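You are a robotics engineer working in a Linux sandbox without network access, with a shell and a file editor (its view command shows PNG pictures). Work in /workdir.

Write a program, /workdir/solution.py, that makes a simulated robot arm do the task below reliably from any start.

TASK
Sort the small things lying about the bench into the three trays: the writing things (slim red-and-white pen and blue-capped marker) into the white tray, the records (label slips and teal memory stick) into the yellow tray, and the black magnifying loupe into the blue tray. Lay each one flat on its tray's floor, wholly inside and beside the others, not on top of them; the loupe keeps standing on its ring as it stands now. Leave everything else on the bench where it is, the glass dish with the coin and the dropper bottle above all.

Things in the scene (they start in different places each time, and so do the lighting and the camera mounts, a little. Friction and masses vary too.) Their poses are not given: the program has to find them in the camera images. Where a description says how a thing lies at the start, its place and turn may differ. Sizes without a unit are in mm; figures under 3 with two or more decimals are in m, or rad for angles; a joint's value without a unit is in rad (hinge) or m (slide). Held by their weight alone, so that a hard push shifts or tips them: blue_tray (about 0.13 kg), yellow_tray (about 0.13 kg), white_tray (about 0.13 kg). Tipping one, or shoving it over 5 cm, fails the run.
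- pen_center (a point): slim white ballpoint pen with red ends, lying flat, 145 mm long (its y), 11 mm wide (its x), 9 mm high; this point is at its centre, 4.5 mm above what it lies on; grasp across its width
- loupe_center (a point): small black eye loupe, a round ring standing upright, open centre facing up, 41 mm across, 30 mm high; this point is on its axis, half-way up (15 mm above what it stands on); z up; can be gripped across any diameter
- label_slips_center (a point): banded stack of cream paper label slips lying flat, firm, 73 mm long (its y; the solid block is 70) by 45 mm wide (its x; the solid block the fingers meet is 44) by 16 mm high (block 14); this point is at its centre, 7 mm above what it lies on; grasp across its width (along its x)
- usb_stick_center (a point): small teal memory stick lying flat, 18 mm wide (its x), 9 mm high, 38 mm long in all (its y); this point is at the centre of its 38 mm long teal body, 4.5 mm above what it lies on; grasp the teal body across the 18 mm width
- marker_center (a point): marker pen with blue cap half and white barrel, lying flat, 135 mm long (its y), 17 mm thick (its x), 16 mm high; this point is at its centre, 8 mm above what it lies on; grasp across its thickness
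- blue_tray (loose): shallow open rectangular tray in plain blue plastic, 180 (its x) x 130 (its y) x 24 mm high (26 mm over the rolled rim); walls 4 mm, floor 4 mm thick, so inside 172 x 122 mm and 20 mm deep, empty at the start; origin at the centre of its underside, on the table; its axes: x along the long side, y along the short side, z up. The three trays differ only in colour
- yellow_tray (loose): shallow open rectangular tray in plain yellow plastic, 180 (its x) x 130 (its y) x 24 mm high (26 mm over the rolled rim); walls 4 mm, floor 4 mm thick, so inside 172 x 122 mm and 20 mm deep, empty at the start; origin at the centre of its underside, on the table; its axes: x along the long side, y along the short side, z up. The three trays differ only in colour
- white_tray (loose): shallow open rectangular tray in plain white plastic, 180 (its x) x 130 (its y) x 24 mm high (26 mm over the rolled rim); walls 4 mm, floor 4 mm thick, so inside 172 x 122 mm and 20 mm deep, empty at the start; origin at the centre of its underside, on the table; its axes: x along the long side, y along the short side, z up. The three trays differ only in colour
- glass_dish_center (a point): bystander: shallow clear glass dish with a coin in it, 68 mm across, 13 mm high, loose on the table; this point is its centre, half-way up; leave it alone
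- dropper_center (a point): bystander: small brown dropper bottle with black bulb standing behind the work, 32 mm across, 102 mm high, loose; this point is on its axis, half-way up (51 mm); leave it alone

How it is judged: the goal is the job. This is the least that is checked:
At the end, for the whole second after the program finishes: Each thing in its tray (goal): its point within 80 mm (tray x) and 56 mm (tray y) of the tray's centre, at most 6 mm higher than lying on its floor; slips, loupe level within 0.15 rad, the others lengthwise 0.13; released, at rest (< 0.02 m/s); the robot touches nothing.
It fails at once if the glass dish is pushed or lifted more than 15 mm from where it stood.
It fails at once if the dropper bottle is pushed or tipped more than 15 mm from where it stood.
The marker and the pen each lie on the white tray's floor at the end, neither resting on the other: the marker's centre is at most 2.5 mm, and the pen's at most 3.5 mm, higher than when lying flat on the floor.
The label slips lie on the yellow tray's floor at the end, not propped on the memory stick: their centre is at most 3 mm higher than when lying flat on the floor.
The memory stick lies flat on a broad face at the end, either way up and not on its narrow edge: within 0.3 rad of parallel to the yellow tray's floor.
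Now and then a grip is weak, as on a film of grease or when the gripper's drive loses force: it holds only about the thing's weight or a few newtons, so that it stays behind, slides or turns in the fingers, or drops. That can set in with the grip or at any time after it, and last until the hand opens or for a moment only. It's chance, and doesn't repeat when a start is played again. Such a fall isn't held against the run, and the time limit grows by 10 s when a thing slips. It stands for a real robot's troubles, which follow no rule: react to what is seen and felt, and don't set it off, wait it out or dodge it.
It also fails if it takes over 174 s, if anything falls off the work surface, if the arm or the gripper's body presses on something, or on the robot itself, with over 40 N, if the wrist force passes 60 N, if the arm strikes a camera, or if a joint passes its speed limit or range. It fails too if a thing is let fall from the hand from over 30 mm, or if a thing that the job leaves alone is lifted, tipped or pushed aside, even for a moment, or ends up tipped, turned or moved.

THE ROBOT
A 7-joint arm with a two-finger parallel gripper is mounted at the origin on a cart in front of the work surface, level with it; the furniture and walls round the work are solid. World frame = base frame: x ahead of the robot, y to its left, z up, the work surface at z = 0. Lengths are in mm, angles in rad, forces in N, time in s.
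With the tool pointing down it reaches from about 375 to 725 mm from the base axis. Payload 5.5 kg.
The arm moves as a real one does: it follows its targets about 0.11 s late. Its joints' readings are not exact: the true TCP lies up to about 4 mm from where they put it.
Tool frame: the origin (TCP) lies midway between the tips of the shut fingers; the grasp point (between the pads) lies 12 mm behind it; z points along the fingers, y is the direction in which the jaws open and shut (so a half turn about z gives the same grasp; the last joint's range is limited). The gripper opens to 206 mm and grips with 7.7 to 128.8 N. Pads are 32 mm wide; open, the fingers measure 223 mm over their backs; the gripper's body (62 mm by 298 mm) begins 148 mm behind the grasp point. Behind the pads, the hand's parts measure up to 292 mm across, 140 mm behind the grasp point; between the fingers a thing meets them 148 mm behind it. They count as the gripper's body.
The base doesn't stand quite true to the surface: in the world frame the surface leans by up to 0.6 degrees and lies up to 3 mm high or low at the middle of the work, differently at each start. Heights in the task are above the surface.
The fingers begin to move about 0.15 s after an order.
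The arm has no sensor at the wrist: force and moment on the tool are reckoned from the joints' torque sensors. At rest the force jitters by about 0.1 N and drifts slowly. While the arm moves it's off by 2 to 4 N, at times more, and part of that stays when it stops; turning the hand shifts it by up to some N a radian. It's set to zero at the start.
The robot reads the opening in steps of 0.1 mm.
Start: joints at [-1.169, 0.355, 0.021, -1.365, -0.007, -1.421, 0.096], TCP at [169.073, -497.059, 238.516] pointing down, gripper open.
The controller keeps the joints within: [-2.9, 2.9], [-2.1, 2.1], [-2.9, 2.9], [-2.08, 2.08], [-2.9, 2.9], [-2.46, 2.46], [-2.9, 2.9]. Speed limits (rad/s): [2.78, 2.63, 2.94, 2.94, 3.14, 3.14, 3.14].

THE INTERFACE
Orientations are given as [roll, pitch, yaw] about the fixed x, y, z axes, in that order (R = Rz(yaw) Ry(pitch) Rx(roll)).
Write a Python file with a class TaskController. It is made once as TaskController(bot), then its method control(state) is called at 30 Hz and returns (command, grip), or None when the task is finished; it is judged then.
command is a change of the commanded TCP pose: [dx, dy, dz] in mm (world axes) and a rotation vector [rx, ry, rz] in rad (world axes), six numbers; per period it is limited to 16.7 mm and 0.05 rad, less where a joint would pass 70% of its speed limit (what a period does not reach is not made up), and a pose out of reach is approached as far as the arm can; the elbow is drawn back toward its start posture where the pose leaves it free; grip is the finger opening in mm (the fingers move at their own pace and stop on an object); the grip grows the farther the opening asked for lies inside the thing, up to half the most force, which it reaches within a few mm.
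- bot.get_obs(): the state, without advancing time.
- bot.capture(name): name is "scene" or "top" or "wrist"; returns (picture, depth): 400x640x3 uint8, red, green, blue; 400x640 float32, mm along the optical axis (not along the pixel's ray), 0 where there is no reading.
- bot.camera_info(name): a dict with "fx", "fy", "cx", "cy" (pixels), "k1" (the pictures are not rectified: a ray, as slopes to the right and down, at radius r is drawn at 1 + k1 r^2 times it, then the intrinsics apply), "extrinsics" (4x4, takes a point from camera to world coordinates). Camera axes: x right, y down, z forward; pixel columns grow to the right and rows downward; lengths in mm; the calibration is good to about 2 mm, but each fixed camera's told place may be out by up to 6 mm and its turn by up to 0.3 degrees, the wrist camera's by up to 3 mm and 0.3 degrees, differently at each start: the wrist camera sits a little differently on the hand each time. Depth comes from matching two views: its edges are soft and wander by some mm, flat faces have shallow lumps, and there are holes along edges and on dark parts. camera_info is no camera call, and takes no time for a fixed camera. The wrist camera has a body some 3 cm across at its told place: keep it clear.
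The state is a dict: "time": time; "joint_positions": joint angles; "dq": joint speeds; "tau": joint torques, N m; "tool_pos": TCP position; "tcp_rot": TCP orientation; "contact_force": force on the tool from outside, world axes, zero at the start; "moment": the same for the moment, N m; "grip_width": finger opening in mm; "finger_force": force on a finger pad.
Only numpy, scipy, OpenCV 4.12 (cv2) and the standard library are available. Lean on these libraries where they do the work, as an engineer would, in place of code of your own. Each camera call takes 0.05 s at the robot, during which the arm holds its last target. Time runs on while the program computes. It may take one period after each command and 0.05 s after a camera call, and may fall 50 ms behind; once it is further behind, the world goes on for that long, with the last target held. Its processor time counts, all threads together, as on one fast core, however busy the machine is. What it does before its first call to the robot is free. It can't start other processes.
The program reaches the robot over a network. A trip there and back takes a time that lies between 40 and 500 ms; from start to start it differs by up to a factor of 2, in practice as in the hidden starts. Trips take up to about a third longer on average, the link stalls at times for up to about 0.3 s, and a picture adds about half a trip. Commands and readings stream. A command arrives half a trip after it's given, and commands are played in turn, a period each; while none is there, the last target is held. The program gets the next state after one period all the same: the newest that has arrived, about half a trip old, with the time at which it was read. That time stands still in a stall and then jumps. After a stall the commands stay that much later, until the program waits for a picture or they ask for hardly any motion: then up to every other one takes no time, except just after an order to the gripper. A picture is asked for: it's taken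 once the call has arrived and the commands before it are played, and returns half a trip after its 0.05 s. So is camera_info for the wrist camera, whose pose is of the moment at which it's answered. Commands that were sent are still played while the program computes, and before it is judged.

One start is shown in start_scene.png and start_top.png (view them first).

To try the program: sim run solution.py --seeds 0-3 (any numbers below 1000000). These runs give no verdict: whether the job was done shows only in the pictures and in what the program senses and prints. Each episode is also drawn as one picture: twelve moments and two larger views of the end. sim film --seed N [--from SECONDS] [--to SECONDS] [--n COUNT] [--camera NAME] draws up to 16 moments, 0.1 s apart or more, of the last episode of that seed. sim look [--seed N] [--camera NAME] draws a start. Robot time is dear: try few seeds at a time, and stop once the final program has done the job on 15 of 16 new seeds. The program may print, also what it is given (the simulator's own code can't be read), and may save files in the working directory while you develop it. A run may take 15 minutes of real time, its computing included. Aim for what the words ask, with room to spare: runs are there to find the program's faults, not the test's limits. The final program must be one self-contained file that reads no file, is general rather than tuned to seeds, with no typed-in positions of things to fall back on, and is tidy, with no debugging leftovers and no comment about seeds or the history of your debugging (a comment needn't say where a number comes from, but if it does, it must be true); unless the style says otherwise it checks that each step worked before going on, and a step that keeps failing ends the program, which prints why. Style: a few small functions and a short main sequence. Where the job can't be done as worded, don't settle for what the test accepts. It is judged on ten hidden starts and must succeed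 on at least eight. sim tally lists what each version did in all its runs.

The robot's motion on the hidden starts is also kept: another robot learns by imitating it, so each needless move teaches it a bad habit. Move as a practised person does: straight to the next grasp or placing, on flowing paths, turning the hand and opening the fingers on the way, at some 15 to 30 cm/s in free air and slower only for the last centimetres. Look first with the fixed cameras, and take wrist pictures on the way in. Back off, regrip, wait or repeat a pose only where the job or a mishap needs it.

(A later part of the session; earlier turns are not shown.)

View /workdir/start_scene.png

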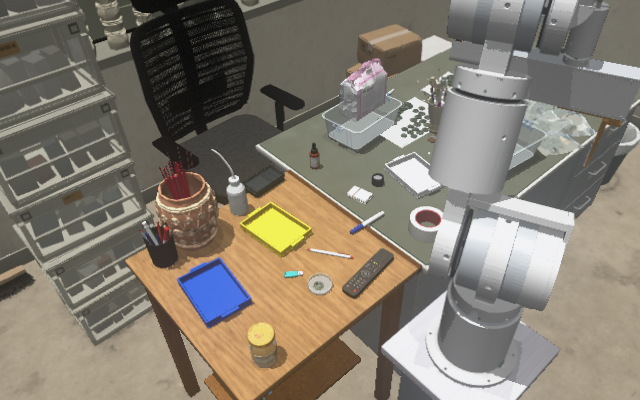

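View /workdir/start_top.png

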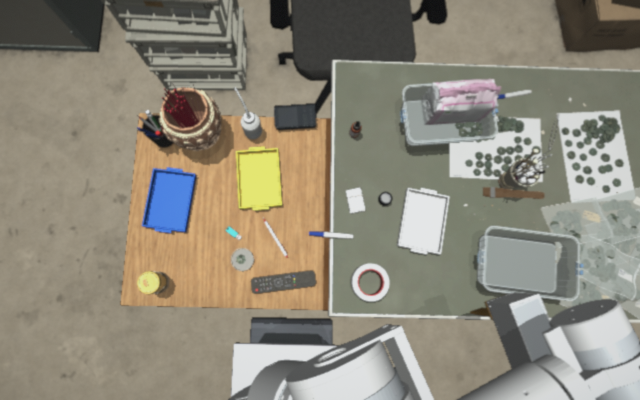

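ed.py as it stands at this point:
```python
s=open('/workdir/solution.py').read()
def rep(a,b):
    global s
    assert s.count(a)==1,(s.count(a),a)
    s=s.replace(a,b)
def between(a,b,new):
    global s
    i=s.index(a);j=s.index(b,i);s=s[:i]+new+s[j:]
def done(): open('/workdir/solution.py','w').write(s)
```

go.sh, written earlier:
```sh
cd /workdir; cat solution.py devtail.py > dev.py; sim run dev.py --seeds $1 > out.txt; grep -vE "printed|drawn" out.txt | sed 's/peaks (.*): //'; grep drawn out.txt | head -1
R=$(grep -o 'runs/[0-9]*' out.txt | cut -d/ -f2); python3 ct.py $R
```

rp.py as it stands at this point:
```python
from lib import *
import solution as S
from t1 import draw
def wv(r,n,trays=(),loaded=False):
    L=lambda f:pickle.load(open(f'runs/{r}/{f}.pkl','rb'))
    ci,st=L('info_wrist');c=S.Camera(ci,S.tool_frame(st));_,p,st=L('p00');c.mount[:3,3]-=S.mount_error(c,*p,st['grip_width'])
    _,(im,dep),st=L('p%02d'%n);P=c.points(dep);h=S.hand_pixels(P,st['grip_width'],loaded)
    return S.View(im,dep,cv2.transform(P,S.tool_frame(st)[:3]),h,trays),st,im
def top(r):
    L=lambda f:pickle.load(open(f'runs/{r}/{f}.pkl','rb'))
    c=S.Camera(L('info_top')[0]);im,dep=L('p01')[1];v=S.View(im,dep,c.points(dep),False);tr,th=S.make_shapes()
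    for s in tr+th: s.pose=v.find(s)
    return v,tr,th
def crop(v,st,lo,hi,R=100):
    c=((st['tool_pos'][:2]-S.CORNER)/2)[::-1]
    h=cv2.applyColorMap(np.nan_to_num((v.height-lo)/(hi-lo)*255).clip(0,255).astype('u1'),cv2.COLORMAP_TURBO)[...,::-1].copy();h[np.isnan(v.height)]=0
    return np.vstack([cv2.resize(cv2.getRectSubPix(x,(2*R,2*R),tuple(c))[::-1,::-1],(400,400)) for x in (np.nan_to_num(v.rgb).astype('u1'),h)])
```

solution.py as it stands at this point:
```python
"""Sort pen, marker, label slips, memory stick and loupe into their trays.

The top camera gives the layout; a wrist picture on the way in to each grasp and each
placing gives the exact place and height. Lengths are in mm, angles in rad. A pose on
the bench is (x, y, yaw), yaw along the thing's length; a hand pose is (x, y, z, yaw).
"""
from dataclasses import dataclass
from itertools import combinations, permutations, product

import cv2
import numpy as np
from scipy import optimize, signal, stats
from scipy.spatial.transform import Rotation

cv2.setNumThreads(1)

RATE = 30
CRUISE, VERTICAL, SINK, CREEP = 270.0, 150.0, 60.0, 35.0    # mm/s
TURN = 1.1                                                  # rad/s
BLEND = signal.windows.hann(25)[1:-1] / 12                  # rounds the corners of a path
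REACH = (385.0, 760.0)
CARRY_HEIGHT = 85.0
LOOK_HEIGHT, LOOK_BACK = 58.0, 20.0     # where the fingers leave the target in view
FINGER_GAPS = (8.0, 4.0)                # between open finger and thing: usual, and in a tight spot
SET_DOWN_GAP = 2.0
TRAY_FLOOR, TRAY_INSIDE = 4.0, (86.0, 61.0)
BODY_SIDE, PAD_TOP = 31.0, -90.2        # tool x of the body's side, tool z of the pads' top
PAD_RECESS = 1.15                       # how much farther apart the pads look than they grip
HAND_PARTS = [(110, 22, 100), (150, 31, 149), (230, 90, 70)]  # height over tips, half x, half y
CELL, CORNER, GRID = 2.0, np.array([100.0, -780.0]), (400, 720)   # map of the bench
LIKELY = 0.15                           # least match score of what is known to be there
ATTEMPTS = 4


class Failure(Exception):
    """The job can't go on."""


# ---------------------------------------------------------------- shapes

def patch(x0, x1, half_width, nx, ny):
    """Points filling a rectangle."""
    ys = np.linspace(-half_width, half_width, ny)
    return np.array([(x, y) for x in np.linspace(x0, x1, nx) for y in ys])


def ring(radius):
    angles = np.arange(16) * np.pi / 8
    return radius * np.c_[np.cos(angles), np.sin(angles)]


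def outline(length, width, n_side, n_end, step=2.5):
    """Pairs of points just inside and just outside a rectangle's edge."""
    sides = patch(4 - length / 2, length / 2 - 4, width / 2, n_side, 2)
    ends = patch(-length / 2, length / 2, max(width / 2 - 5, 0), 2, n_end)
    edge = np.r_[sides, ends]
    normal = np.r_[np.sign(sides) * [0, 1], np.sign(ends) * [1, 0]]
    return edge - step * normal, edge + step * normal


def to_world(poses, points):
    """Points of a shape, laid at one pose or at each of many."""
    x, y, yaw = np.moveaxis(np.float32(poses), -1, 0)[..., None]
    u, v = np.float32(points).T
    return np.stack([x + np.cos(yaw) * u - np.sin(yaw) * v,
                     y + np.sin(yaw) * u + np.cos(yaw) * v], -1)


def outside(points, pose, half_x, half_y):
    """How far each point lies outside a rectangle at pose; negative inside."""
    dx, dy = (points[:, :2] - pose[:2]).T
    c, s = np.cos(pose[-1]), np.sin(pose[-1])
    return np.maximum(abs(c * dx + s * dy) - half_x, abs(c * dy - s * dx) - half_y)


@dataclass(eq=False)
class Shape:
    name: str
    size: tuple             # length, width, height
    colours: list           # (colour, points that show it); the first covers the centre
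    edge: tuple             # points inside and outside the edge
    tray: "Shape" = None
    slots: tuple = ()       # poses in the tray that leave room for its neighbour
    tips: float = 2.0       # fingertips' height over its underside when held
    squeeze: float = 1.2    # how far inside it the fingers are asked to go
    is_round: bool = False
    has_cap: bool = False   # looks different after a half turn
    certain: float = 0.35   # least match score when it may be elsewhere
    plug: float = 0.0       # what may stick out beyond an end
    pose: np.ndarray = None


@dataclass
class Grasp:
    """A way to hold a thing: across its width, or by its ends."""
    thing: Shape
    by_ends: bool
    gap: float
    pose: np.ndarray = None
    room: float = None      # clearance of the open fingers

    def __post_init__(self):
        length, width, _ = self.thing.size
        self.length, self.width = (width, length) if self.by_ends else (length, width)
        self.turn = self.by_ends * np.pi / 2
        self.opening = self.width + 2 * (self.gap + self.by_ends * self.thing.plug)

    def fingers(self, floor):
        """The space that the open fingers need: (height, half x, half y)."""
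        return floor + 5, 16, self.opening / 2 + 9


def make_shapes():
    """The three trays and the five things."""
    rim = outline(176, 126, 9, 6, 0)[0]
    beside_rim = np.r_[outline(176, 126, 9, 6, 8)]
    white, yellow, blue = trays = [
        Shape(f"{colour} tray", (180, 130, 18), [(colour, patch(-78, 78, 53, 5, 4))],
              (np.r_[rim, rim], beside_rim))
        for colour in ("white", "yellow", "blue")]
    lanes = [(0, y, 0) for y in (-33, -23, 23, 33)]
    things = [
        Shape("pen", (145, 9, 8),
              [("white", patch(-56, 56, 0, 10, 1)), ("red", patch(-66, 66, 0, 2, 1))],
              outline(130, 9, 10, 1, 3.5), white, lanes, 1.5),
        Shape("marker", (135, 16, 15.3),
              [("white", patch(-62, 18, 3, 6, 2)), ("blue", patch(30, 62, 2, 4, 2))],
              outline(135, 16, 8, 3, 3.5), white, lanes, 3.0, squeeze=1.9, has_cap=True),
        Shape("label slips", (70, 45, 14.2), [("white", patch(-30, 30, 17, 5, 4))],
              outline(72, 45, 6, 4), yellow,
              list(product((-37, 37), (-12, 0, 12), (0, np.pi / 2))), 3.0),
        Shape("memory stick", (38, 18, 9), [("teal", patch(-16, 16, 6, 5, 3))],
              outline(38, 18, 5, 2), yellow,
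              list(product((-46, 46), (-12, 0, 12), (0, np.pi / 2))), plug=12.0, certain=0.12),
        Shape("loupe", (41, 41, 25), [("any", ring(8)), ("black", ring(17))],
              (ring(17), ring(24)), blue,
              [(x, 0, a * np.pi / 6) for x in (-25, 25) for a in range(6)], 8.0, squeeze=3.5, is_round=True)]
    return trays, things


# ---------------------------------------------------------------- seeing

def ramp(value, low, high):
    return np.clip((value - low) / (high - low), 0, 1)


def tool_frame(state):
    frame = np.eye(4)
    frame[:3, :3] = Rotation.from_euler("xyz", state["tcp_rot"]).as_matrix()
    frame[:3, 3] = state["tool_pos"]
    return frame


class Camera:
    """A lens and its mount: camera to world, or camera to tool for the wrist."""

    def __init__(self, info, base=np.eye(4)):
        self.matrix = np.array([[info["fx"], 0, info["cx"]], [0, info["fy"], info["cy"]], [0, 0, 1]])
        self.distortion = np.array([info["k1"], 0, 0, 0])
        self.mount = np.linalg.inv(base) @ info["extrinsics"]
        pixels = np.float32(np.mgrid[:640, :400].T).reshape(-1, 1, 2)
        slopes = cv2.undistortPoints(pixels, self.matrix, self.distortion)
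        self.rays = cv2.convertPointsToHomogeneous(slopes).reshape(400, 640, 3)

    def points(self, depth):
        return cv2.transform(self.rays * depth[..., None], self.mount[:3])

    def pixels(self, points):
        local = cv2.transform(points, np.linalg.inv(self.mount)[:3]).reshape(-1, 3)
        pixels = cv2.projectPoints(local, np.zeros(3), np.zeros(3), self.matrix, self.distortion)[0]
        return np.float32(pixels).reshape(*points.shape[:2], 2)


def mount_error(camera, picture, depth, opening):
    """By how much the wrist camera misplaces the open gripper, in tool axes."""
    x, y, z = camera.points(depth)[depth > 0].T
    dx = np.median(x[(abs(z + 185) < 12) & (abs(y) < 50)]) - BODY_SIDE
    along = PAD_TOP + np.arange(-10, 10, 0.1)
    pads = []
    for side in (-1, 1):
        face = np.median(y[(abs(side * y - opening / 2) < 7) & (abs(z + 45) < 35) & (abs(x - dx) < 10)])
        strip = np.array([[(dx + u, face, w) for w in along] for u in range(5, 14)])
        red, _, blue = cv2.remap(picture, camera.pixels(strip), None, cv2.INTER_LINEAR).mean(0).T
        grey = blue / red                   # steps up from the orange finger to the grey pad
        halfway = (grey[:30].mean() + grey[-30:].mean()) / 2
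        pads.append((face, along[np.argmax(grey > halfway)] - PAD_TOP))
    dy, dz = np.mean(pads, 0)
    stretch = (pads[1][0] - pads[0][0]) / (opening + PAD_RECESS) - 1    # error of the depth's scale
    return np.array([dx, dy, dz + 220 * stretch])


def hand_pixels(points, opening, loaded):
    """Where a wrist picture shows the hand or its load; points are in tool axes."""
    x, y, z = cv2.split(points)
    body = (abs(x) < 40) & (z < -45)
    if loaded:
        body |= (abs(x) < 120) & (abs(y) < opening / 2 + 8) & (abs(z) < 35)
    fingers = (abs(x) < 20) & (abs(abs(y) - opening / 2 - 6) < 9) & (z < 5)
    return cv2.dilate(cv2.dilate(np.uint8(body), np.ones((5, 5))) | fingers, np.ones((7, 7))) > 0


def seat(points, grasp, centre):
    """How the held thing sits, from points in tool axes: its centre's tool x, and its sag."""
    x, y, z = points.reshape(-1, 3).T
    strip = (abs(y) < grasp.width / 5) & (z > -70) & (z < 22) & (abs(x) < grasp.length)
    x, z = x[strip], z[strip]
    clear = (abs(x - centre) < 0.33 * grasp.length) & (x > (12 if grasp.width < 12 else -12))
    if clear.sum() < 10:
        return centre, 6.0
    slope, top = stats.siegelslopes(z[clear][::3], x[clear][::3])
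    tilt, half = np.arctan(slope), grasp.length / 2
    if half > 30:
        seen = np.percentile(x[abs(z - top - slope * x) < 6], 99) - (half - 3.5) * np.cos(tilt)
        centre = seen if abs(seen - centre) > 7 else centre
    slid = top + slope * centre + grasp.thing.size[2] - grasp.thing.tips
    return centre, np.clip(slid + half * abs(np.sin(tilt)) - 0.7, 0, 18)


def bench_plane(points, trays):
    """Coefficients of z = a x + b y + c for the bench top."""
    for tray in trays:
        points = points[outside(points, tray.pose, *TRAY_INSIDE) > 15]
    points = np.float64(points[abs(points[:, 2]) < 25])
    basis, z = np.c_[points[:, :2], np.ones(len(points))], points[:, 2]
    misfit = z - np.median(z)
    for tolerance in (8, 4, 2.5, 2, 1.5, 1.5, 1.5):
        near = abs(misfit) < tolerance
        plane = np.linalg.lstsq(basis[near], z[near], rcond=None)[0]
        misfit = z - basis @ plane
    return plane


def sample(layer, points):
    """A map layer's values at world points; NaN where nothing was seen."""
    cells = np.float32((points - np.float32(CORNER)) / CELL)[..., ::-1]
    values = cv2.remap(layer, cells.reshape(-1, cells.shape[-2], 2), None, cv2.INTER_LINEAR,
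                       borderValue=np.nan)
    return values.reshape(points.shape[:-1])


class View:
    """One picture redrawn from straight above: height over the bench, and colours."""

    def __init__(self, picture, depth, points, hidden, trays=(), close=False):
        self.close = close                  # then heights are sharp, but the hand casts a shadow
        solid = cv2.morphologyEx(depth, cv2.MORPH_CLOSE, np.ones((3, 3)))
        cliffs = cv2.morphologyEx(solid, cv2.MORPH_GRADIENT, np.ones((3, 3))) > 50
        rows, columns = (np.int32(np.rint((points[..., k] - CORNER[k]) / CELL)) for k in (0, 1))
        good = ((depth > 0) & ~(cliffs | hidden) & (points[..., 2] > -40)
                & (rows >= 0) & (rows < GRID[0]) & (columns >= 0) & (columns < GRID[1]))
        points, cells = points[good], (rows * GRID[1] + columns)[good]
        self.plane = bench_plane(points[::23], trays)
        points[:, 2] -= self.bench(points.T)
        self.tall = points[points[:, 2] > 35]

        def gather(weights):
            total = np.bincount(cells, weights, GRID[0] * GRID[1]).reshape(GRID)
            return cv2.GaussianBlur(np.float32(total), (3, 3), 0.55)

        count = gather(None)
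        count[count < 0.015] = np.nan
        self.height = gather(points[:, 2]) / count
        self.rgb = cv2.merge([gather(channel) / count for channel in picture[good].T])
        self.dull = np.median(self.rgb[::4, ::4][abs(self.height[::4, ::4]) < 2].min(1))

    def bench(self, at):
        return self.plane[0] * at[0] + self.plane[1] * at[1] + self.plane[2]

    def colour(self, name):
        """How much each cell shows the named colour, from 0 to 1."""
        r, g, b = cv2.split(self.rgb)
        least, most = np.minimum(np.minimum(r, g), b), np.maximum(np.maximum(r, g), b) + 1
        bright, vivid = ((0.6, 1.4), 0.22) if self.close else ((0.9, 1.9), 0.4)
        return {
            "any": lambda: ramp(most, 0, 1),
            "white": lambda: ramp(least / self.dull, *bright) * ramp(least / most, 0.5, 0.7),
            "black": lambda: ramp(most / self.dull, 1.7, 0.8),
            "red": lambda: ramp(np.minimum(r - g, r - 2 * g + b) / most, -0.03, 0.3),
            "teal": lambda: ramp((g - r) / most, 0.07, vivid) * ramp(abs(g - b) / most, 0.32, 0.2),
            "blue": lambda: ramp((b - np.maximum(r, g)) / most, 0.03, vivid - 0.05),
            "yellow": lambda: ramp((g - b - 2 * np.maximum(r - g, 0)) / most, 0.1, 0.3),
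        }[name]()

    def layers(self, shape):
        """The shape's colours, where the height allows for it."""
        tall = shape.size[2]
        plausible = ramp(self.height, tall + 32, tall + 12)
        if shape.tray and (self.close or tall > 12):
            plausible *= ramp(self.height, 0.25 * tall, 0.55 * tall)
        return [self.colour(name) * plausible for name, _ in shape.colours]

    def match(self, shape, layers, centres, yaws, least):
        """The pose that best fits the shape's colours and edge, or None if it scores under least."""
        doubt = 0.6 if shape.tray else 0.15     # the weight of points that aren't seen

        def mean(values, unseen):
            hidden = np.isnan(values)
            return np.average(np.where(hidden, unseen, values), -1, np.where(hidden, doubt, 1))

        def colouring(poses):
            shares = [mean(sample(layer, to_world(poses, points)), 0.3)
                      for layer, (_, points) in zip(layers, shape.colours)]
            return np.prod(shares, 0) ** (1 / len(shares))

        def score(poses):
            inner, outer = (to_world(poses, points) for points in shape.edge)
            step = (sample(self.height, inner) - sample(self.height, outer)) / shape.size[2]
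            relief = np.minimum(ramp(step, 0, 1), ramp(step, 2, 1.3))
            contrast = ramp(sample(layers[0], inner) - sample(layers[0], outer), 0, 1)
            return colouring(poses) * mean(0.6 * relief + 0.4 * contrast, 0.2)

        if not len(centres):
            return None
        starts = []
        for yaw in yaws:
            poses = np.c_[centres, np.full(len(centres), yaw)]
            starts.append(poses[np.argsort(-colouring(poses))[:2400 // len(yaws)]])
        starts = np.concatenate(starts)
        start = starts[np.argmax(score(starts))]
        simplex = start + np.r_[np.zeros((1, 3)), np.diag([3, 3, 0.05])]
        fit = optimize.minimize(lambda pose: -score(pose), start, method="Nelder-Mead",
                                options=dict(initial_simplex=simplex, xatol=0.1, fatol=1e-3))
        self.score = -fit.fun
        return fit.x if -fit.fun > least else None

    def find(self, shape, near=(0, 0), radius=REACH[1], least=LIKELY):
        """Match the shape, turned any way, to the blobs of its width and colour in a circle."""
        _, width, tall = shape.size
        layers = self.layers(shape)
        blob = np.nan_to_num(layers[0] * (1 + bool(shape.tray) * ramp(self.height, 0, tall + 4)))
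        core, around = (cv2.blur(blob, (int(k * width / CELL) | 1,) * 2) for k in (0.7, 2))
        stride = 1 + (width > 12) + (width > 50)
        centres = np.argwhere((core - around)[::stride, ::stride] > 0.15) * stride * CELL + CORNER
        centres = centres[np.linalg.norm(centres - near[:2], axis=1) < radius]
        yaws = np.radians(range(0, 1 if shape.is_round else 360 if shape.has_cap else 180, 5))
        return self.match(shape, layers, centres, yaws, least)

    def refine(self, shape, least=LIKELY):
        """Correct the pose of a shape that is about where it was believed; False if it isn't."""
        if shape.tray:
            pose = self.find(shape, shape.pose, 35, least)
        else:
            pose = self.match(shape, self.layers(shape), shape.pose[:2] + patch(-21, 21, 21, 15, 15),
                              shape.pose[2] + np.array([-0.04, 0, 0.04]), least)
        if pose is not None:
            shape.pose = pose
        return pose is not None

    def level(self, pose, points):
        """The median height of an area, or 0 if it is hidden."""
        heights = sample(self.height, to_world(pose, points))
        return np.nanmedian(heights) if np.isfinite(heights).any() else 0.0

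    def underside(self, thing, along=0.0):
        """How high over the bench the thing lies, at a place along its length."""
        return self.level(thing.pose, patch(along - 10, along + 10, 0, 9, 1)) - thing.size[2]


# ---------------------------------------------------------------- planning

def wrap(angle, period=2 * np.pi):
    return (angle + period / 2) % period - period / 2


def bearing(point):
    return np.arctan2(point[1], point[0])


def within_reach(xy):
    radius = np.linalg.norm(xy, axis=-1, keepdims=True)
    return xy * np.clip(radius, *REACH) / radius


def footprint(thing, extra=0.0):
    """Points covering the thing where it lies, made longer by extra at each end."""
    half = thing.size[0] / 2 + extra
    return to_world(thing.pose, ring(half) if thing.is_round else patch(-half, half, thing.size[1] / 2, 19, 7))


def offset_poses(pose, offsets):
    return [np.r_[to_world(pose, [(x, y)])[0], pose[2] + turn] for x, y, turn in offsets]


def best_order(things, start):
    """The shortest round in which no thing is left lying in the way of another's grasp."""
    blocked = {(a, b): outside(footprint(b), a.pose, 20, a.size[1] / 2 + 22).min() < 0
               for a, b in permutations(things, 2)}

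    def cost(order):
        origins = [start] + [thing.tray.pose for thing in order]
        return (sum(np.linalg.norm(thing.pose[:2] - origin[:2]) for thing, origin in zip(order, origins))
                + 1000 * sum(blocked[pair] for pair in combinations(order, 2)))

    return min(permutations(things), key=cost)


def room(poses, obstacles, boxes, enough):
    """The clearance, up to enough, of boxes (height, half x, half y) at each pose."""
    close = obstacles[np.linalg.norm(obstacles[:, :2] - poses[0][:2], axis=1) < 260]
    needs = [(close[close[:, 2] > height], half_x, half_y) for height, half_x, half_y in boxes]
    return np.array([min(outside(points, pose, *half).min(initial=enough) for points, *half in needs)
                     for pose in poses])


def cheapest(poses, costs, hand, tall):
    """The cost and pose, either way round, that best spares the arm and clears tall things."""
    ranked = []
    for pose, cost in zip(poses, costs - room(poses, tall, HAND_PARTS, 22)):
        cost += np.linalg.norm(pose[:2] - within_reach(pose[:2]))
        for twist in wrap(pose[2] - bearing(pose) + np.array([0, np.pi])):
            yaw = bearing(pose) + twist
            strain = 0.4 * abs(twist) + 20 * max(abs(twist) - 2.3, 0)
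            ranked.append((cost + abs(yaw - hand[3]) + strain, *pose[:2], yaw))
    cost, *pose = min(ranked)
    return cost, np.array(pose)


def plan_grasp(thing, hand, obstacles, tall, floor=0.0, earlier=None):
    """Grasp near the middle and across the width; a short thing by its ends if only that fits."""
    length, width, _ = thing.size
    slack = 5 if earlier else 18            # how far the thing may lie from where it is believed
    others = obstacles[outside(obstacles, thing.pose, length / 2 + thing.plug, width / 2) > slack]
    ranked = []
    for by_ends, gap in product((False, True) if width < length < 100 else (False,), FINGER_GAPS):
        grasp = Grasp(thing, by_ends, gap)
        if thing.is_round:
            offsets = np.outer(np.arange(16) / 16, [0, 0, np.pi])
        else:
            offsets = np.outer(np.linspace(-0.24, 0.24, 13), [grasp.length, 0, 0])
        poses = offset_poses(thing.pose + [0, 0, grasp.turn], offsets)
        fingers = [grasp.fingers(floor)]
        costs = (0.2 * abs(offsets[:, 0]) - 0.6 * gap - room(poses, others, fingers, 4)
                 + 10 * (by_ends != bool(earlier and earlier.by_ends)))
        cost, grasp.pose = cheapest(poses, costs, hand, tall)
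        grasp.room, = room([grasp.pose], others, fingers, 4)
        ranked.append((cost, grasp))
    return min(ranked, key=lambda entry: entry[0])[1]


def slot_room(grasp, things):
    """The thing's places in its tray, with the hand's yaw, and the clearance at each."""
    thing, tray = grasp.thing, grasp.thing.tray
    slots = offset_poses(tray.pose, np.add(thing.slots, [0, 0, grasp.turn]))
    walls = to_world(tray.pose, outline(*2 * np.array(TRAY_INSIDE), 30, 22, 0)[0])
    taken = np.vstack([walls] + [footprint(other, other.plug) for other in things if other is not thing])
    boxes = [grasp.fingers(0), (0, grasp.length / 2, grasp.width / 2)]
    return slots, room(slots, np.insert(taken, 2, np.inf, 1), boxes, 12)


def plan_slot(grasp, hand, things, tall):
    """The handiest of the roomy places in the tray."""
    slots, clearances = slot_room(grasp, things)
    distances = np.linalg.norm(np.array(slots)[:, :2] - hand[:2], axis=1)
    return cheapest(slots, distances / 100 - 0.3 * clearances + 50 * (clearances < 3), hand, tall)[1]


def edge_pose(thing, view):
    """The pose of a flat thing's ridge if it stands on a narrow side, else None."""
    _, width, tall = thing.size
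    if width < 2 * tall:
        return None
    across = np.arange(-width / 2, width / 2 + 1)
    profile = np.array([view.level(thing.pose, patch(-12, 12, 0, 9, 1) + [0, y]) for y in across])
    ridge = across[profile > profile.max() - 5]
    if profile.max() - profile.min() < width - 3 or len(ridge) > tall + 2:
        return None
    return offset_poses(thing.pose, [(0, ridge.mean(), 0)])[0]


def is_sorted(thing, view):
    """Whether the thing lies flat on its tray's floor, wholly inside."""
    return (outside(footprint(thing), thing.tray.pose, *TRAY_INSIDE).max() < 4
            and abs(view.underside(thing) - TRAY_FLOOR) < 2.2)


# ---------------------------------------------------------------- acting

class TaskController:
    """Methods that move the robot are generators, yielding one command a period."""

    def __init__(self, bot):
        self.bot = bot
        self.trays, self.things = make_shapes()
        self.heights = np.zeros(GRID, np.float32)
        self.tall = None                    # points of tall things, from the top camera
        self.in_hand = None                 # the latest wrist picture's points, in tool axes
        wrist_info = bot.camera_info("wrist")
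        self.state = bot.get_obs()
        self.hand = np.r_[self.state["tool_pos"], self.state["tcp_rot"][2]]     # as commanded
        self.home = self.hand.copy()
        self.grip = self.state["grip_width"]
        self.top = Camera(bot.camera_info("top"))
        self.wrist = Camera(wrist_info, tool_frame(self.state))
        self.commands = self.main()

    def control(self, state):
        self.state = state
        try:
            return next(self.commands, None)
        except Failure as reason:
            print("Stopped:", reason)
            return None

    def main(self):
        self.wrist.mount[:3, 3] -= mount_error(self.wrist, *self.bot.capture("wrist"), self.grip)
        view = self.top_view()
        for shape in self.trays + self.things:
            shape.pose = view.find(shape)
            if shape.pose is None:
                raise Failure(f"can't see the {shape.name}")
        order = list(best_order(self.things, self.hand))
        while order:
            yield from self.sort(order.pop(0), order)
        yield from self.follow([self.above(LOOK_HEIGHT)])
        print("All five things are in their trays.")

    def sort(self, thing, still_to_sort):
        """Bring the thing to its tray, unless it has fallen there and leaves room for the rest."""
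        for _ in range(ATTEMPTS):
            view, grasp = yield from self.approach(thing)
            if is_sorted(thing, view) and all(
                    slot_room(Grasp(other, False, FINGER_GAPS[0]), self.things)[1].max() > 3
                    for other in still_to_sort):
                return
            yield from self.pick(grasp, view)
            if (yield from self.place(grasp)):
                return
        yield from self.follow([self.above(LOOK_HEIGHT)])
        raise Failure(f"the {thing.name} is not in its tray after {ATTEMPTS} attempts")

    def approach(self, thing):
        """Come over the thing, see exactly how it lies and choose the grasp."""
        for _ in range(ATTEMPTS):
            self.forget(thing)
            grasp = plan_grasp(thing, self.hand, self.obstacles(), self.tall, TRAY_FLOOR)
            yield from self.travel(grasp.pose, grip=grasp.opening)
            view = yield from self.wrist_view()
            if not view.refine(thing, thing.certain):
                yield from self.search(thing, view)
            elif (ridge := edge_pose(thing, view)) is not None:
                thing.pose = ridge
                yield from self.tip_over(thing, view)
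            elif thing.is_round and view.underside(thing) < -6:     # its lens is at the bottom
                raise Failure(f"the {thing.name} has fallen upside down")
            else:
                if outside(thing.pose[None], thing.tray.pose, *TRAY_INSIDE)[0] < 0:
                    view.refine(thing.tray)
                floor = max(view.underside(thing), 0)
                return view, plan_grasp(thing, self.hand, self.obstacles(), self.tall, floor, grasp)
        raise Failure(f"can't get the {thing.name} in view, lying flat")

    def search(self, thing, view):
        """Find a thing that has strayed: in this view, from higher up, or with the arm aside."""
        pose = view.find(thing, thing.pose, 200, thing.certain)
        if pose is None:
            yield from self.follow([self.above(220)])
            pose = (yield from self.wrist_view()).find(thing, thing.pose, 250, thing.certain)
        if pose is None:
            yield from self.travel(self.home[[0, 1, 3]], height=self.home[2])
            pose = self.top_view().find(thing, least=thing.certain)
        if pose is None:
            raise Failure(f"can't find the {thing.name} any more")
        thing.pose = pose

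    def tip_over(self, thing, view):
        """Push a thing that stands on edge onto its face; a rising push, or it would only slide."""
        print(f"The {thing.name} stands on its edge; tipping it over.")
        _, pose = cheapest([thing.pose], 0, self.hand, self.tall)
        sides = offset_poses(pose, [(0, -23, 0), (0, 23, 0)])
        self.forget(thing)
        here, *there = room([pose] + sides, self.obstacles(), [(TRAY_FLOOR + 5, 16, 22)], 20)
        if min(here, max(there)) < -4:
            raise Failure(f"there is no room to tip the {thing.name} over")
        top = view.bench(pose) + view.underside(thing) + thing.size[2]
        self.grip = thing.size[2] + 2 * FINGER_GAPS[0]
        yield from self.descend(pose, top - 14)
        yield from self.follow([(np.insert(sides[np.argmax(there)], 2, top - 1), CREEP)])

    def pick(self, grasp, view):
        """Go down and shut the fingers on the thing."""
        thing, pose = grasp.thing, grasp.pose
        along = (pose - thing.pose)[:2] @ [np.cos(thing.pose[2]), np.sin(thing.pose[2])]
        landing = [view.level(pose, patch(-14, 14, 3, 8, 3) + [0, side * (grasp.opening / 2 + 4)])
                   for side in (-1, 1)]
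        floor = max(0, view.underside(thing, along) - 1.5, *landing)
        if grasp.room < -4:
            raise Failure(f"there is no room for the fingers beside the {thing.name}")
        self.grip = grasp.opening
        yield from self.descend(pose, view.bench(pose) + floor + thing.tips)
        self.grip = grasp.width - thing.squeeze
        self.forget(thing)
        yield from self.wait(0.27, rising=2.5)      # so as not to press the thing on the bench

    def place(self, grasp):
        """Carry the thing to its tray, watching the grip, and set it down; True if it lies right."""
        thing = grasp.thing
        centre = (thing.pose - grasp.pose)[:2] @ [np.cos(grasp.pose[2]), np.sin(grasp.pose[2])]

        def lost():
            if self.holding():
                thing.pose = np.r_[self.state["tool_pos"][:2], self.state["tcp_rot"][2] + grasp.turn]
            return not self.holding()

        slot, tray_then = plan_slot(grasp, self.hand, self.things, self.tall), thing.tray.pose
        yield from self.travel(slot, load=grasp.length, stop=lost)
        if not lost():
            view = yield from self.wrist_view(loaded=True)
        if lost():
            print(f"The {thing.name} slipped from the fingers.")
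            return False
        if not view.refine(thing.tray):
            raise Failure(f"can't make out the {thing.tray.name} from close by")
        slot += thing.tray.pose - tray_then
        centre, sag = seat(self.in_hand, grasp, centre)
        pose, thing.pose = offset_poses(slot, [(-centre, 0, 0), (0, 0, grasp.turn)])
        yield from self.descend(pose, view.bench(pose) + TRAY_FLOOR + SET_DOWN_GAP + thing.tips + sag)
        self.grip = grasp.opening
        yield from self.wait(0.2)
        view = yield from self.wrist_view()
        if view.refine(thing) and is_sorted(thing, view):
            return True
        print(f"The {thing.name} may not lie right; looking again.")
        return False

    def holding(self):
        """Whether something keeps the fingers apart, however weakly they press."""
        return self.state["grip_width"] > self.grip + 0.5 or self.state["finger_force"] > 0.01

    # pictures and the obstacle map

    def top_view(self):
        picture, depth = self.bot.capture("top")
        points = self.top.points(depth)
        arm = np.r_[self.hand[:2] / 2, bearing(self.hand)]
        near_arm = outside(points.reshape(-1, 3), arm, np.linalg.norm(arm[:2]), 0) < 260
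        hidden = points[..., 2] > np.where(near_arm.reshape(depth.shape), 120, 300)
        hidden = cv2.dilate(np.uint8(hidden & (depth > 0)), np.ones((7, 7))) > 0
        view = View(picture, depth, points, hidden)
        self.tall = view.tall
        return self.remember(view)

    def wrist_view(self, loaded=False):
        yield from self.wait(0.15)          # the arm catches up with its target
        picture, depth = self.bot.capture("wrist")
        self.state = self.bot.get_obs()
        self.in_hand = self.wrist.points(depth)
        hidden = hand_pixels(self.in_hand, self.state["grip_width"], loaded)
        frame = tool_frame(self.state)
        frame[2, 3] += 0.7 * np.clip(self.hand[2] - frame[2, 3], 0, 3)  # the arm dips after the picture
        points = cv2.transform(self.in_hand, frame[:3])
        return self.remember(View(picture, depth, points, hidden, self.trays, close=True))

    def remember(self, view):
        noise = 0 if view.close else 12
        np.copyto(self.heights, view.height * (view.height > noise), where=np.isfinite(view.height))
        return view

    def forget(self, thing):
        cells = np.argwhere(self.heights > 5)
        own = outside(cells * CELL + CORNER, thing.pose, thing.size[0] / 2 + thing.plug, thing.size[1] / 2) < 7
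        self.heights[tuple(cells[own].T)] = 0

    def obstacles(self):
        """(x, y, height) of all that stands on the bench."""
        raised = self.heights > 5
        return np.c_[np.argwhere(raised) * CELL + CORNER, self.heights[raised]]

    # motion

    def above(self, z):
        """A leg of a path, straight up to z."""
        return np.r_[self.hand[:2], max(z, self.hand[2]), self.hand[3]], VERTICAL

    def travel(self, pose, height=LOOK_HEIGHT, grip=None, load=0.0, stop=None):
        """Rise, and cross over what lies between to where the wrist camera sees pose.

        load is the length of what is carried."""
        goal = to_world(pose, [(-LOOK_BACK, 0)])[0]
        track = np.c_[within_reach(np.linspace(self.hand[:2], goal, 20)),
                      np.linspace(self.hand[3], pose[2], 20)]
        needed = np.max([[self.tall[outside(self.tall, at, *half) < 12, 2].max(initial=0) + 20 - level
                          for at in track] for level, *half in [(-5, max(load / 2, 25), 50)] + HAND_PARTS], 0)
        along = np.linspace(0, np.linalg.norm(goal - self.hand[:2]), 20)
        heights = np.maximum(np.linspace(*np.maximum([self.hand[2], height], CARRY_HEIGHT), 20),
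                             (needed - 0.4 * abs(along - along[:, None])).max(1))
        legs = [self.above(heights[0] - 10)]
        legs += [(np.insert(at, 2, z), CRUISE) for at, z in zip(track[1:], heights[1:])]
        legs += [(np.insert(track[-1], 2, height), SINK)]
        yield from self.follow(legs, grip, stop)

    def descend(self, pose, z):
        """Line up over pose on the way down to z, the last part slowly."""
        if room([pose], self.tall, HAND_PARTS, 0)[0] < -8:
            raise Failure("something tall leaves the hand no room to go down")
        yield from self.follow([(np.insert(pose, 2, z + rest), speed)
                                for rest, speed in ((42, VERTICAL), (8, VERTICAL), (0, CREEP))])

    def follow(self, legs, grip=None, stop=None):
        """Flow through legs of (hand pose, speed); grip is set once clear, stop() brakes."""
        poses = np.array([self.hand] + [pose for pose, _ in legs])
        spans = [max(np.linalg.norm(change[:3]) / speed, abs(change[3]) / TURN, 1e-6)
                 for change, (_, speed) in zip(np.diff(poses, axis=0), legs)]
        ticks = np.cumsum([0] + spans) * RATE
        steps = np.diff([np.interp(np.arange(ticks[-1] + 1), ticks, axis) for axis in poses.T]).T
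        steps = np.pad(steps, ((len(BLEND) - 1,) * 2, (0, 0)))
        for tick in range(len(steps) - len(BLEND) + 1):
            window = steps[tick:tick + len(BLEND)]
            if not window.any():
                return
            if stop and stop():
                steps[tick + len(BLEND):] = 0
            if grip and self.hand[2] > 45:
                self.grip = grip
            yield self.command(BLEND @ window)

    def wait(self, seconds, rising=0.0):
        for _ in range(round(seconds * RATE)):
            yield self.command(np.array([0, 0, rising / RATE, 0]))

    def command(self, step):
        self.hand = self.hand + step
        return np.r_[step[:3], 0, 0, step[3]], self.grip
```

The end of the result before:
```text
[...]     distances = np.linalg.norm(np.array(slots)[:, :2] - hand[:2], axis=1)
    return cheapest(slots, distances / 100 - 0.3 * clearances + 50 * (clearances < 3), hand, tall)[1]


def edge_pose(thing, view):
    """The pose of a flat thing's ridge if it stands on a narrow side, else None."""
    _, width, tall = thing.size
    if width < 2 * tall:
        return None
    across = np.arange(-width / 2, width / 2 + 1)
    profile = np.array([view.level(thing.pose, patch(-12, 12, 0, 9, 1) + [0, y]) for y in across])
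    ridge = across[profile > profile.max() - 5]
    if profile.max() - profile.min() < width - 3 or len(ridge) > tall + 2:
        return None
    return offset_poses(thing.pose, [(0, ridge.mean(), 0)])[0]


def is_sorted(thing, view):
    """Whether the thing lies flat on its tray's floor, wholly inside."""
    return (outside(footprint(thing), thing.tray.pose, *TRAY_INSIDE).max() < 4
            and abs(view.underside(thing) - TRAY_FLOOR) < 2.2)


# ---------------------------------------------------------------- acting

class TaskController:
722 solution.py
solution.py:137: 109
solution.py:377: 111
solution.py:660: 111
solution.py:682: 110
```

```bash
cd /workdir; cat > e8.py <<'E'
from ed import *
rep("        self.score = -fit.fun\n","")
rep("def wrap(angle, period=2 * np.pi):\n    return (angle + period / 2) % period - period / 2","def wrap(angle):\n    return (angle + np.pi) % (2 * np.pi) - np.pi")
between("    lanes = [","    return trays, things",'''    lanes = [(0, y, 0) for y in (-33, -23, 23, 33)]

    def halves(x, ys=(-12, 0, 12), yaws=(0, np.pi / 2)):
        return list(product((-x, x), ys, yaws))

    things = [
        Shape("pen", (145, 9, 8),
              [("white", patch(-56, 56, 0, 10, 1)), ("red", patch(-66, 66, 0, 2, 1))],
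              outline(130, 9, 10, 1, 3.5), white, lanes, tips=1.5),
        Shape("marker", (135, 16, 15.3),
              [("white", patch(-62, 18, 3, 6, 2)), ("blue", patch(30, 62, 2, 4, 2))],
              outline(135, 16, 8, 3, 3.5), white, lanes, tips=3.0, squeeze=1.9, has_cap=True),
        Shape("label slips", (70, 45, 14.2), [("white", patch(-30, 30, 17, 5, 4))],
              outline(72, 45, 6, 4), yellow, halves(37), tips=3.0),
        Shape("memory stick", (38, 18, 9), [("teal", patch(-16, 16, 6, 5, 3))],
              outline(38, 18, 5, 2), yellow, halves(46), plug=12.0, certain=0.12),
        Shape("loupe", (41, 41, 25), [("any", ring(8)), ("black", ring(17))],
              (ring(17), ring(24)), blue, halves(25, [0], np.arange(6) * np.pi / 6),
              tips=8.0, squeeze=3.5, is_round=True)]
''')
rep("class Shape:\n",'class Shape:\n    """A tray, or a thing that belongs in one."""\n')
rep("# length, width, height","# length, width, and the height that a camera sees")
rep("    return to_world(thing.pose, ring(half) if thing.is_round else patch(-half, half, thing.size[1] / 2, 19, 7))","    points = ring(half) if thing.is_round else patch(-half, half, thing.size[1] / 2, 19, 7)\n    return to_world(thing.pose, points)")
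rep("        cells = np.argwhere(self.heights > 5)\n",'        """Take the thing off the obstacle map."""\n        length, width, _ = thing.size\n        cells = np.argwhere(self.heights > 5)\n')
rep("thing.size[0] / 2 + thing.plug, thing.size[1] / 2) < 7","length / 2 + thing.plug, width / 2) < 7")
rep("        needed = np.max","        parts = [(-5, max(load / 2, 25), 50)] + HAND_PARTS\n        needed = np.max");rep("in [(-5, max(load / 2, 25), 50)] + HAND_PARTS]","in parts]")
rep("        return np.r_[step[:3], 0, 0, step[3]], self.grip","        return np.r_[step[:3], 0, 0, step[3]], self.grip")
done()
E
python3 e8.py && sed -i "s/ > dev.py/ | sed 's#^        return fit.x if#        self.score=-fit.fun; return fit.x if#' > dev.py/" go.sh drop.sh && bash drop.sh 30,37,40-43
```

```text
seed 30: ran (23.0 s, 0.65 s of it while the program computed)
  {'wrist_N': 25.89, 'joint_speed': 0.3}
    /workdir/runs/295879
    The memory stick slipped from the fingers.
    All five things are in their trays.
seed 37: ran (22.75 s, 0.72 s of it while the program computed)
  {'wrist_N': 2.33, 'joint_speed': 0.19}
    /workdir/runs/345792
    The memory stick slipped from the fingers.
    All five things are in their trays.
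seed 40: ran (31.77 s, 0.74 s of it while the program computed)
  {'wrist_N': 2.49, 'joint_speed': 0.16}
    /workdir/runs/320576
    The memory stick slipped from the fingers.
    The memory stick stands on its edge; tipping it over.
    The memory stick stands on its edge; tipping it over.
    The memory stick stands on its edge; tipping it over.
    The memory stick stands on its edge; tipping it over.
    Stopped: can't get the memory stick in view, lying flat
seed 41: stopped at 13.48 s: the force at the wrist passed 60 N (13.48 s, 0.58 s of it while the program computed)
  {'wrist_N': 80.41, 'joint_speed': 0.21}
    /workdir/runs/316111
    The memory stick slipped from the fingers.
    The memory stick stands on its edge; tipping it over.
seed 42: ran (21.65 s, 0.77 s of it while the program computed)
  {'wrist_N': 4.67, 'joint_speed': 0.24}
    /workdir/runs/312634
    The memory stick slipped from the fingers.
    All five things are in their trays.
seed 43: ran (22.91 s, 0.57 s of it while the program computed)
  {'wrist_N': 14.32, 'joint_speed': 0.34}
    /workdir/runs/338804
    The memory stick slipped from the fingers.
    All five things are in their trays.
6 run
seed 30 drawn, picture: /workdir/pics/film_91_30.png
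295879 [ 15.35 516.43 154.23  -1.93  -1.54  16.8  515.93 153.38  -3.93  26.    20.25  -4.93   4.18  39.74] -1.6
338804 [   7.33  559.27 -281.78   30.65   -2.37   16.8   559.45 -282.25    3.6    17.66   37.54   -3.14    1.37   16.  ] -1.38
```

```bash
cd /workdir; for r in 320576 316111 295879; do echo == $r; grep -A14 DROP runs/$r/log.txt | cut -c1-130; done; tail -n 1 runs/316111/trace.txt; awk '$1>15.2&&$1<18.5&&NR%3==0' runs/320576/trace.txt | cut -d' ' -f1-11; python3 - <<'E'
from rp import *
o=[]
for r,ns in ((320576,(4,5)),(316111,(3,)),(295879,(3,))):
  for n in ns:
    v,st,im=wv(r,n);o.append(cv2.resize(im[110:290,220:380],None,fx=3,fy=3))
save('a.png',np.hstack(o))
E
```

View /workdir/a.png

```text
== 320576
DROP memory stick [564.09 -81.9   84.64  -0.29]
pic 3 wrist t 11.33 [559.55 -30.2   57.85] w 34.0 f 0.0
  find memory stick 0.21 [584.16 -43.94   2.9 ] d [  7.94 -12.1    3.03] under 10.3 bench -0.7
descend [584.89 -41.03  -0.25] 6.8 from [560.93 -29.71  58.    -0.14]
pic 4 wrist t 16.60 [565.45 -37.92  58.43] w 34.0 f 0.0
  find memory stick 0.19 [587.81 -28.24   2.87] d [ 2.92 12.79 -0.02] under 10.2 bench -0.3
descend [587.01 -31.13  -0.27] 7.4 from [565.49 -36.16  58.    -0.25]
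pic 5 wrist t 21.82 [567.83 -26.97  58.42] w 34.0 f 0.0
  find memory stick 0.25 [591.15 -20.24   2.87] d [ 4.14 10.89 -0.  ] under 11.3 bench -0.4
descend [590.48 -22.65  -0.27] 7.3 from [567.73 -25.82  58.    -0.27]
pic 6 wrist t 27.09 [571.3  -18.43  58.41] w 34.0 f 0.0
  find memory stick 0.20 [591.91 -15.66   2.88] d [1.44 6.99 0.01] under 10.4 bench -0.4
descend [592.69 -12.76  -0.26] 7.3 from [571.21 -17.28  58.    -0.27]
== 316111
DROP memory stick [ 571.65 -175.07   85.      0.35]
pic 3 wrist t 12.32 [544.81 -79.57  58.43] w 26.0 f 0.0
  find memory stick 0.22 [ 549.96 -104.82    0.48] d [-14.08 -31.45   0.19] under -2.0 bench 1.2
descend [546.   -97.29   0.48] -12.8 from [544.9  -79.16  58.     0.29]
== 295879
DROP memory stick [548.67  95.22  85.    -0.  ]
pic 3 wrist t 12.50 [493.86 186.33  58.62] w 34.0 f 0.0
  find memory stick 0.77 [516.31 158.79   1.6 ] d [  2.7  -26.14   1.7 ] under -0.1 bench -4.7
descend [516.43 154.23  -1.54] -2.6 from [493.72 186.98  58.    -0.1 ]
pic 4 wrist t 17.99 [519.1  251.06  56.28] w 17.8 f 39.1
  find yellow tray 0.57 [473.8  251.09   2.99] d [ 0.5  -0.52  0.01] under 4.0 bench -5.0
  seat memory stick ends False gap 4.0 room 4.0 centre -4.6 -> -4.6 sag 0.0
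descend [516.53 227.21  -1.72] 3.3 from [519.99 251.97  58.    -1.74]
pic 5 wrist t 20.27 [515.71 226.35   2.05] w 26.0 f 0.0
  find memory stick 0.41 [517.45 229.53   1.57] d [ 0.24 -2.19  3.29] under 4.0 bench -4.5
13.32 546.00 -97.29 -8.96 0.48 25.00 546.24 -92.09 27.01 25.04 0.00 -0.55 -2.67 0.21 -0.10 0.59 0.03 -1.62 -0.02 -0.93 -0.51
15.22 571.58 -31.91 77.66 -0.25 34.00 589.77 -19.67 44.84 25.04 0.00
15.31 567.57 -34.70 74.87 -0.25 34.00 589.36 -19.64 57.26 26.86 0.00
15.42 565.80 -35.94 69.96 -0.25 34.00 586.87 -20.01 70.60 33.28 0.00
15.52 565.49 -36.15 65.10 -0.25 34.00 584.07 -23.56 79.37 33.92 0.00
15.60 565.49 -36.16 61.43 -0.25 34.00 577.02 -28.88 81.17 34.03 0.00
15.72 565.49 -36.16 59.23 -0.25 34.00 565.39 -34.99 76.79 34.03 0.00
15.80 565.49 -36.16 58.26 -0.25 34.00 563.67 -36.72 72.98 34.03 0.00
15.92 565.49 -36.16 58.02 -0.25 34.00 565.35 -36.92 68.86 34.03 0.00
16.00 565.49 -36.16 58.00 -0.25 34.00 566.27 -36.93 65.25 34.03 0.00
16.09 565.49 -36.16 58.00 -0.25 34.00 566.12 -37.15 61.52 34.03 0.00
16.74 565.61 -36.13 57.95 -0.25 25.00 565.51 -37.42 58.44 34.03 0.00
16.86 566.61 -35.89 57.53 -0.25 25.00 565.54 -36.90 58.43 34.03 0.00
16.96 569.37 -35.25 56.01 -0.25 25.00 565.56 -36.64 58.44 34.03 0.00
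17.06 573.86 -34.20 52.28 -0.25 25.00 565.57 -36.52 58.44 34.03 0.00
17.16 579.01 -33.00 45.58 -0.26 25.00 565.57 -36.44 58.40 28.57 0.00
17.25 583.39 -31.98 36.47 -0.27 25.00 565.15 -36.34 57.50 25.57 0.00
17.35 586.01 -31.37 26.68 -0.27 25.00 566.41 -36.08 55.45 25.04 0.00
17.46 586.91 -31.16 18.24 -0.27 25.00 572.01 -35.58 52.20 25.04 0.00
17.56 587.01 -31.13 12.44 -0.27 25.00 579.14 -34.91 46.09 25.04 0.00
17.65 587.01 -31.13 9.31 -0.27 25.00 582.67 -33.51 38.50 25.04 0.00
17.76 587.01 -31.13 7.96 -0.27 25.00 586.13 -32.09 28.96 25.04 0.00
17.85 587.01 -31.13 7.48 -0.27 25.00 589.38 -31.38 21.59 25.04 0.00
17.96 587.01 -31.13 7.37 -0.27 25.00 588.84 -31.28 14.15 25.04 0.00
18.05 587.01 -31.13 7.37 -0.27 25.00 586.99 -31.27 10.14 25.04 0.00
18.15 587.03 -31.07 7.41 -0.27 25.00 586.76 -31.29 8.58 25.04 0.00
18.25 587.12 -30.73 7.61 -0.27 25.00 587.46 -31.27 8.42 25.04 0.00
18.36 587.37 -29.84 8.12 -0.27 25.00 587.64 -31.24 8.35 25.04 0.00
18.45 587.81 -28.25 9.06 -0.27 25.00 587.59 -31.23 8.23 25.04 0.00
```

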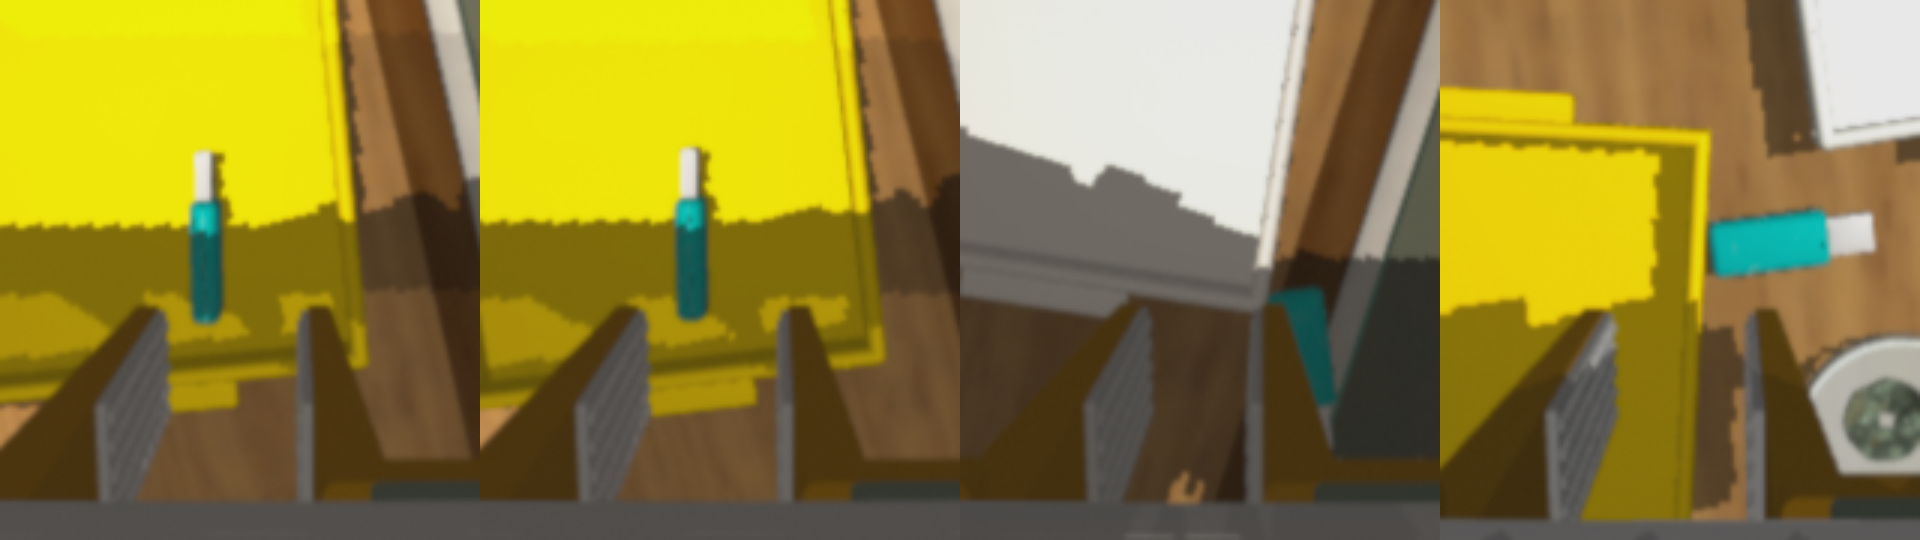

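```bash
cd /workdir; cat > e9.py <<'E'
from ed import *
between("def edge_pose","def is_sorted",'''def is_overturned(thing, view):
    """Whether a fall has left the loupe with its lens down, or a flat thing on a narrow side."""
    _, width, tall = thing.size
    if thing.is_round:
        return view.underside(thing) < -6
    profile = np.array([view.level(thing.pose, patch(-12, 12, 0, 9, 1) + [0, y])
                        for y in np.arange(-width / 2, width / 2 + 1)])
    ridge_width = np.sum(profile > profile.max() - 5)
    return width >= 2 * tall and np.ptp(profile) > width - 3 and ridge_width <= tall + 2


''')
between("    def tip_over","    def pick","")
between("    def approach","    def search",'''    def approach(self, thing):
        """Come over the thing, see exactly how it lies and choose the grasp."""
        grasp = None
        for _ in range(ATTEMPTS):
            self.forget(thing)
            believed = thing.pose
            guess = grasp or plan_grasp(thing, self.hand, self.obstacles(), self.tall, TRAY_FLOOR)
            yield from self.travel(guess.pose, grip=guess.opening)
            view = yield from self.wrist_view()
            if not view.refine(thing, thing.certain):
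                grasp = None
                yield from self.search(thing, view)
                continue
            if outside(thing.pose[None], thing.tray.pose, *TRAY_INSIDE)[0] < 0:
                view.refine(thing.tray)
            floor = max(view.underside(thing), 0)
            grasp = plan_grasp(thing, self.hand, self.obstacles(), self.tall, floor, guess)
            if np.linalg.norm((thing.pose - believed)[:2]) < 22 and abs(grasp.pose[2] - self.hand[3]) < 0.7:
                return view, grasp
        raise Failure(f"can't get a clear view of the {thing.name}")

''')
rep("        thing, pose = grasp.thing, grasp.pose\n","""        thing, pose = grasp.thing, grasp.pose
        if is_overturned(thing, view):
            raise Failure(f"the {thing.name} has turned over in a fall, and the hand can't right it")
""")
done()
E
python3 e9.py && python3 -c "import solution" && sim run solution.py --seeds 100-115 | grep -v "printed:" | sed 's/peaks (.*): //'
```

```text
seed 100: ran (55.47 s, 0.99 s of it while the program computed)
  {'wrist_N': 23.6, 'joint_speed': 0.38}
    All five things are in their trays.
seed 101: ran (54.62 s, 0.98 s of it while the program computed)
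  {'wrist_N': 5.33, 'joint_speed': 0.36}
    All five things are in their trays.
seed 102: ran (52.51 s, 1.05 s of it while the program computed)
  {'wrist_N': 16.78, 'joint_speed': 0.27}
    All five things are in their trays.
seed 103: ran (55.39 s, 1.08 s of it while the program computed)
  {'wrist_N': 23.08, 'joint_speed': 0.48}
    All five things are in their trays.
seed 104: ran (55.68 s, 0.99 s of it while the program computed)
  {'wrist_N': 37.36, 'joint_speed': 0.44}
    All five things are in their trays.
seed 105: ran (56.06 s, 0.9 s of it while the program computed)
  {'wrist_N': 2.89, 'joint_speed': 0.42}
    All five things are in their trays.
seed 106: ran (56.86 s, 1.02 s of it while the program computed)
  {'wrist_N': 4.22, 'joint_speed': 0.47}
    All five things are in their trays.
seed 107: ran (55.84 s, 1.0 s of it while the program computed)
  {'wrist_N': 2.93, 'joint_speed': 0.49}
    All five things are in their trays.
seed 108: ran (66.1 s, 1.25 s of it while the program computed)
  {'wrist_N': 25.34, 'joint_speed': 0.41}
    The loupe slipped from the fingers.
    The loupe slipped from the fingers.
    All five things are in their trays.
seed 109: ran (59.66 s, 1.0 s of it while the program computed)
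  {'wrist_N': 31.95, 'joint_speed': 0.32}
    All five things are in their trays.
seed 110: ran (73.85 s, 1.33 s of it while the program computed)
  {'wrist_N': 13.99, 'joint_speed': 0.44}
    The loupe slipped from the fingers.
    The label slips slipped from the fingers.
    All five things are in their trays.
seed 111: ran (56.1 s, 1.1 s of it while the program computed)
  {'wrist_N': 18.17, 'joint_speed': 0.41}
    All five things are in their trays.
seed 112: ran (54.03 s, 1.12 s of it while the program computed)
  {'wrist_N': 13.58, 'joint_speed': 0.44}
    All five things are in their trays.
seed 113: ran (59.88 s, 1.02 s of it while the program computed)
  {'wrist_N': 5.89, 'joint_speed': 0.44}
    All five things are in their trays.
seed 114: ran (56.91 s, 0.97 s of it while the program computed)
  {'wrist_N': 24.22, 'joint_speed': 0.44}
    All five things are in their trays.
seed 115: ran (57.01 s, 1.01 s of it while the program computed)
  {'wrist_N': 23.41, 'joint_speed': 0.31}
    All five things are in their trays.
seed 100 drawn, picture: /workdir/pics/film_107_100.png
seed 101 drawn, picture: /workdir/pics/film_107_101.png
seed 102 drawn, picture: /workdir/pics/film_107_102.png
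seed 103 drawn, picture: /workdir/pics/film_107_103.png
seed 104 drawn, picture: /workdir/pics/film_107_104.png
seed 105 drawn, picture: /workdir/pics/film_107_105.png
seed 106 drawn, picture: /workdir/pics/film_107_106.png
seed 107 drawn, picture: /workdir/pics/film_107_107.png
seed 108 drawn, picture: /workdir/pics/film_107_108.png
seed 109 drawn, picture: /workdir/pics/film_107_109.png
seed 110 drawn, picture: /workdir/pics/film_107_110.png
seed 111 drawn, picture: /workdir/pics/film_107_111.png
seed 112 drawn, picture: /workdir/pics/film_107_112.png
seed 113 drawn, picture: /workdir/pics/film_107_113.png
seed 114 drawn, picture: /workdir/pics/film_107_114.png
seed 115 drawn, picture: /workdir/pics/film_107_115.png
16 run
```

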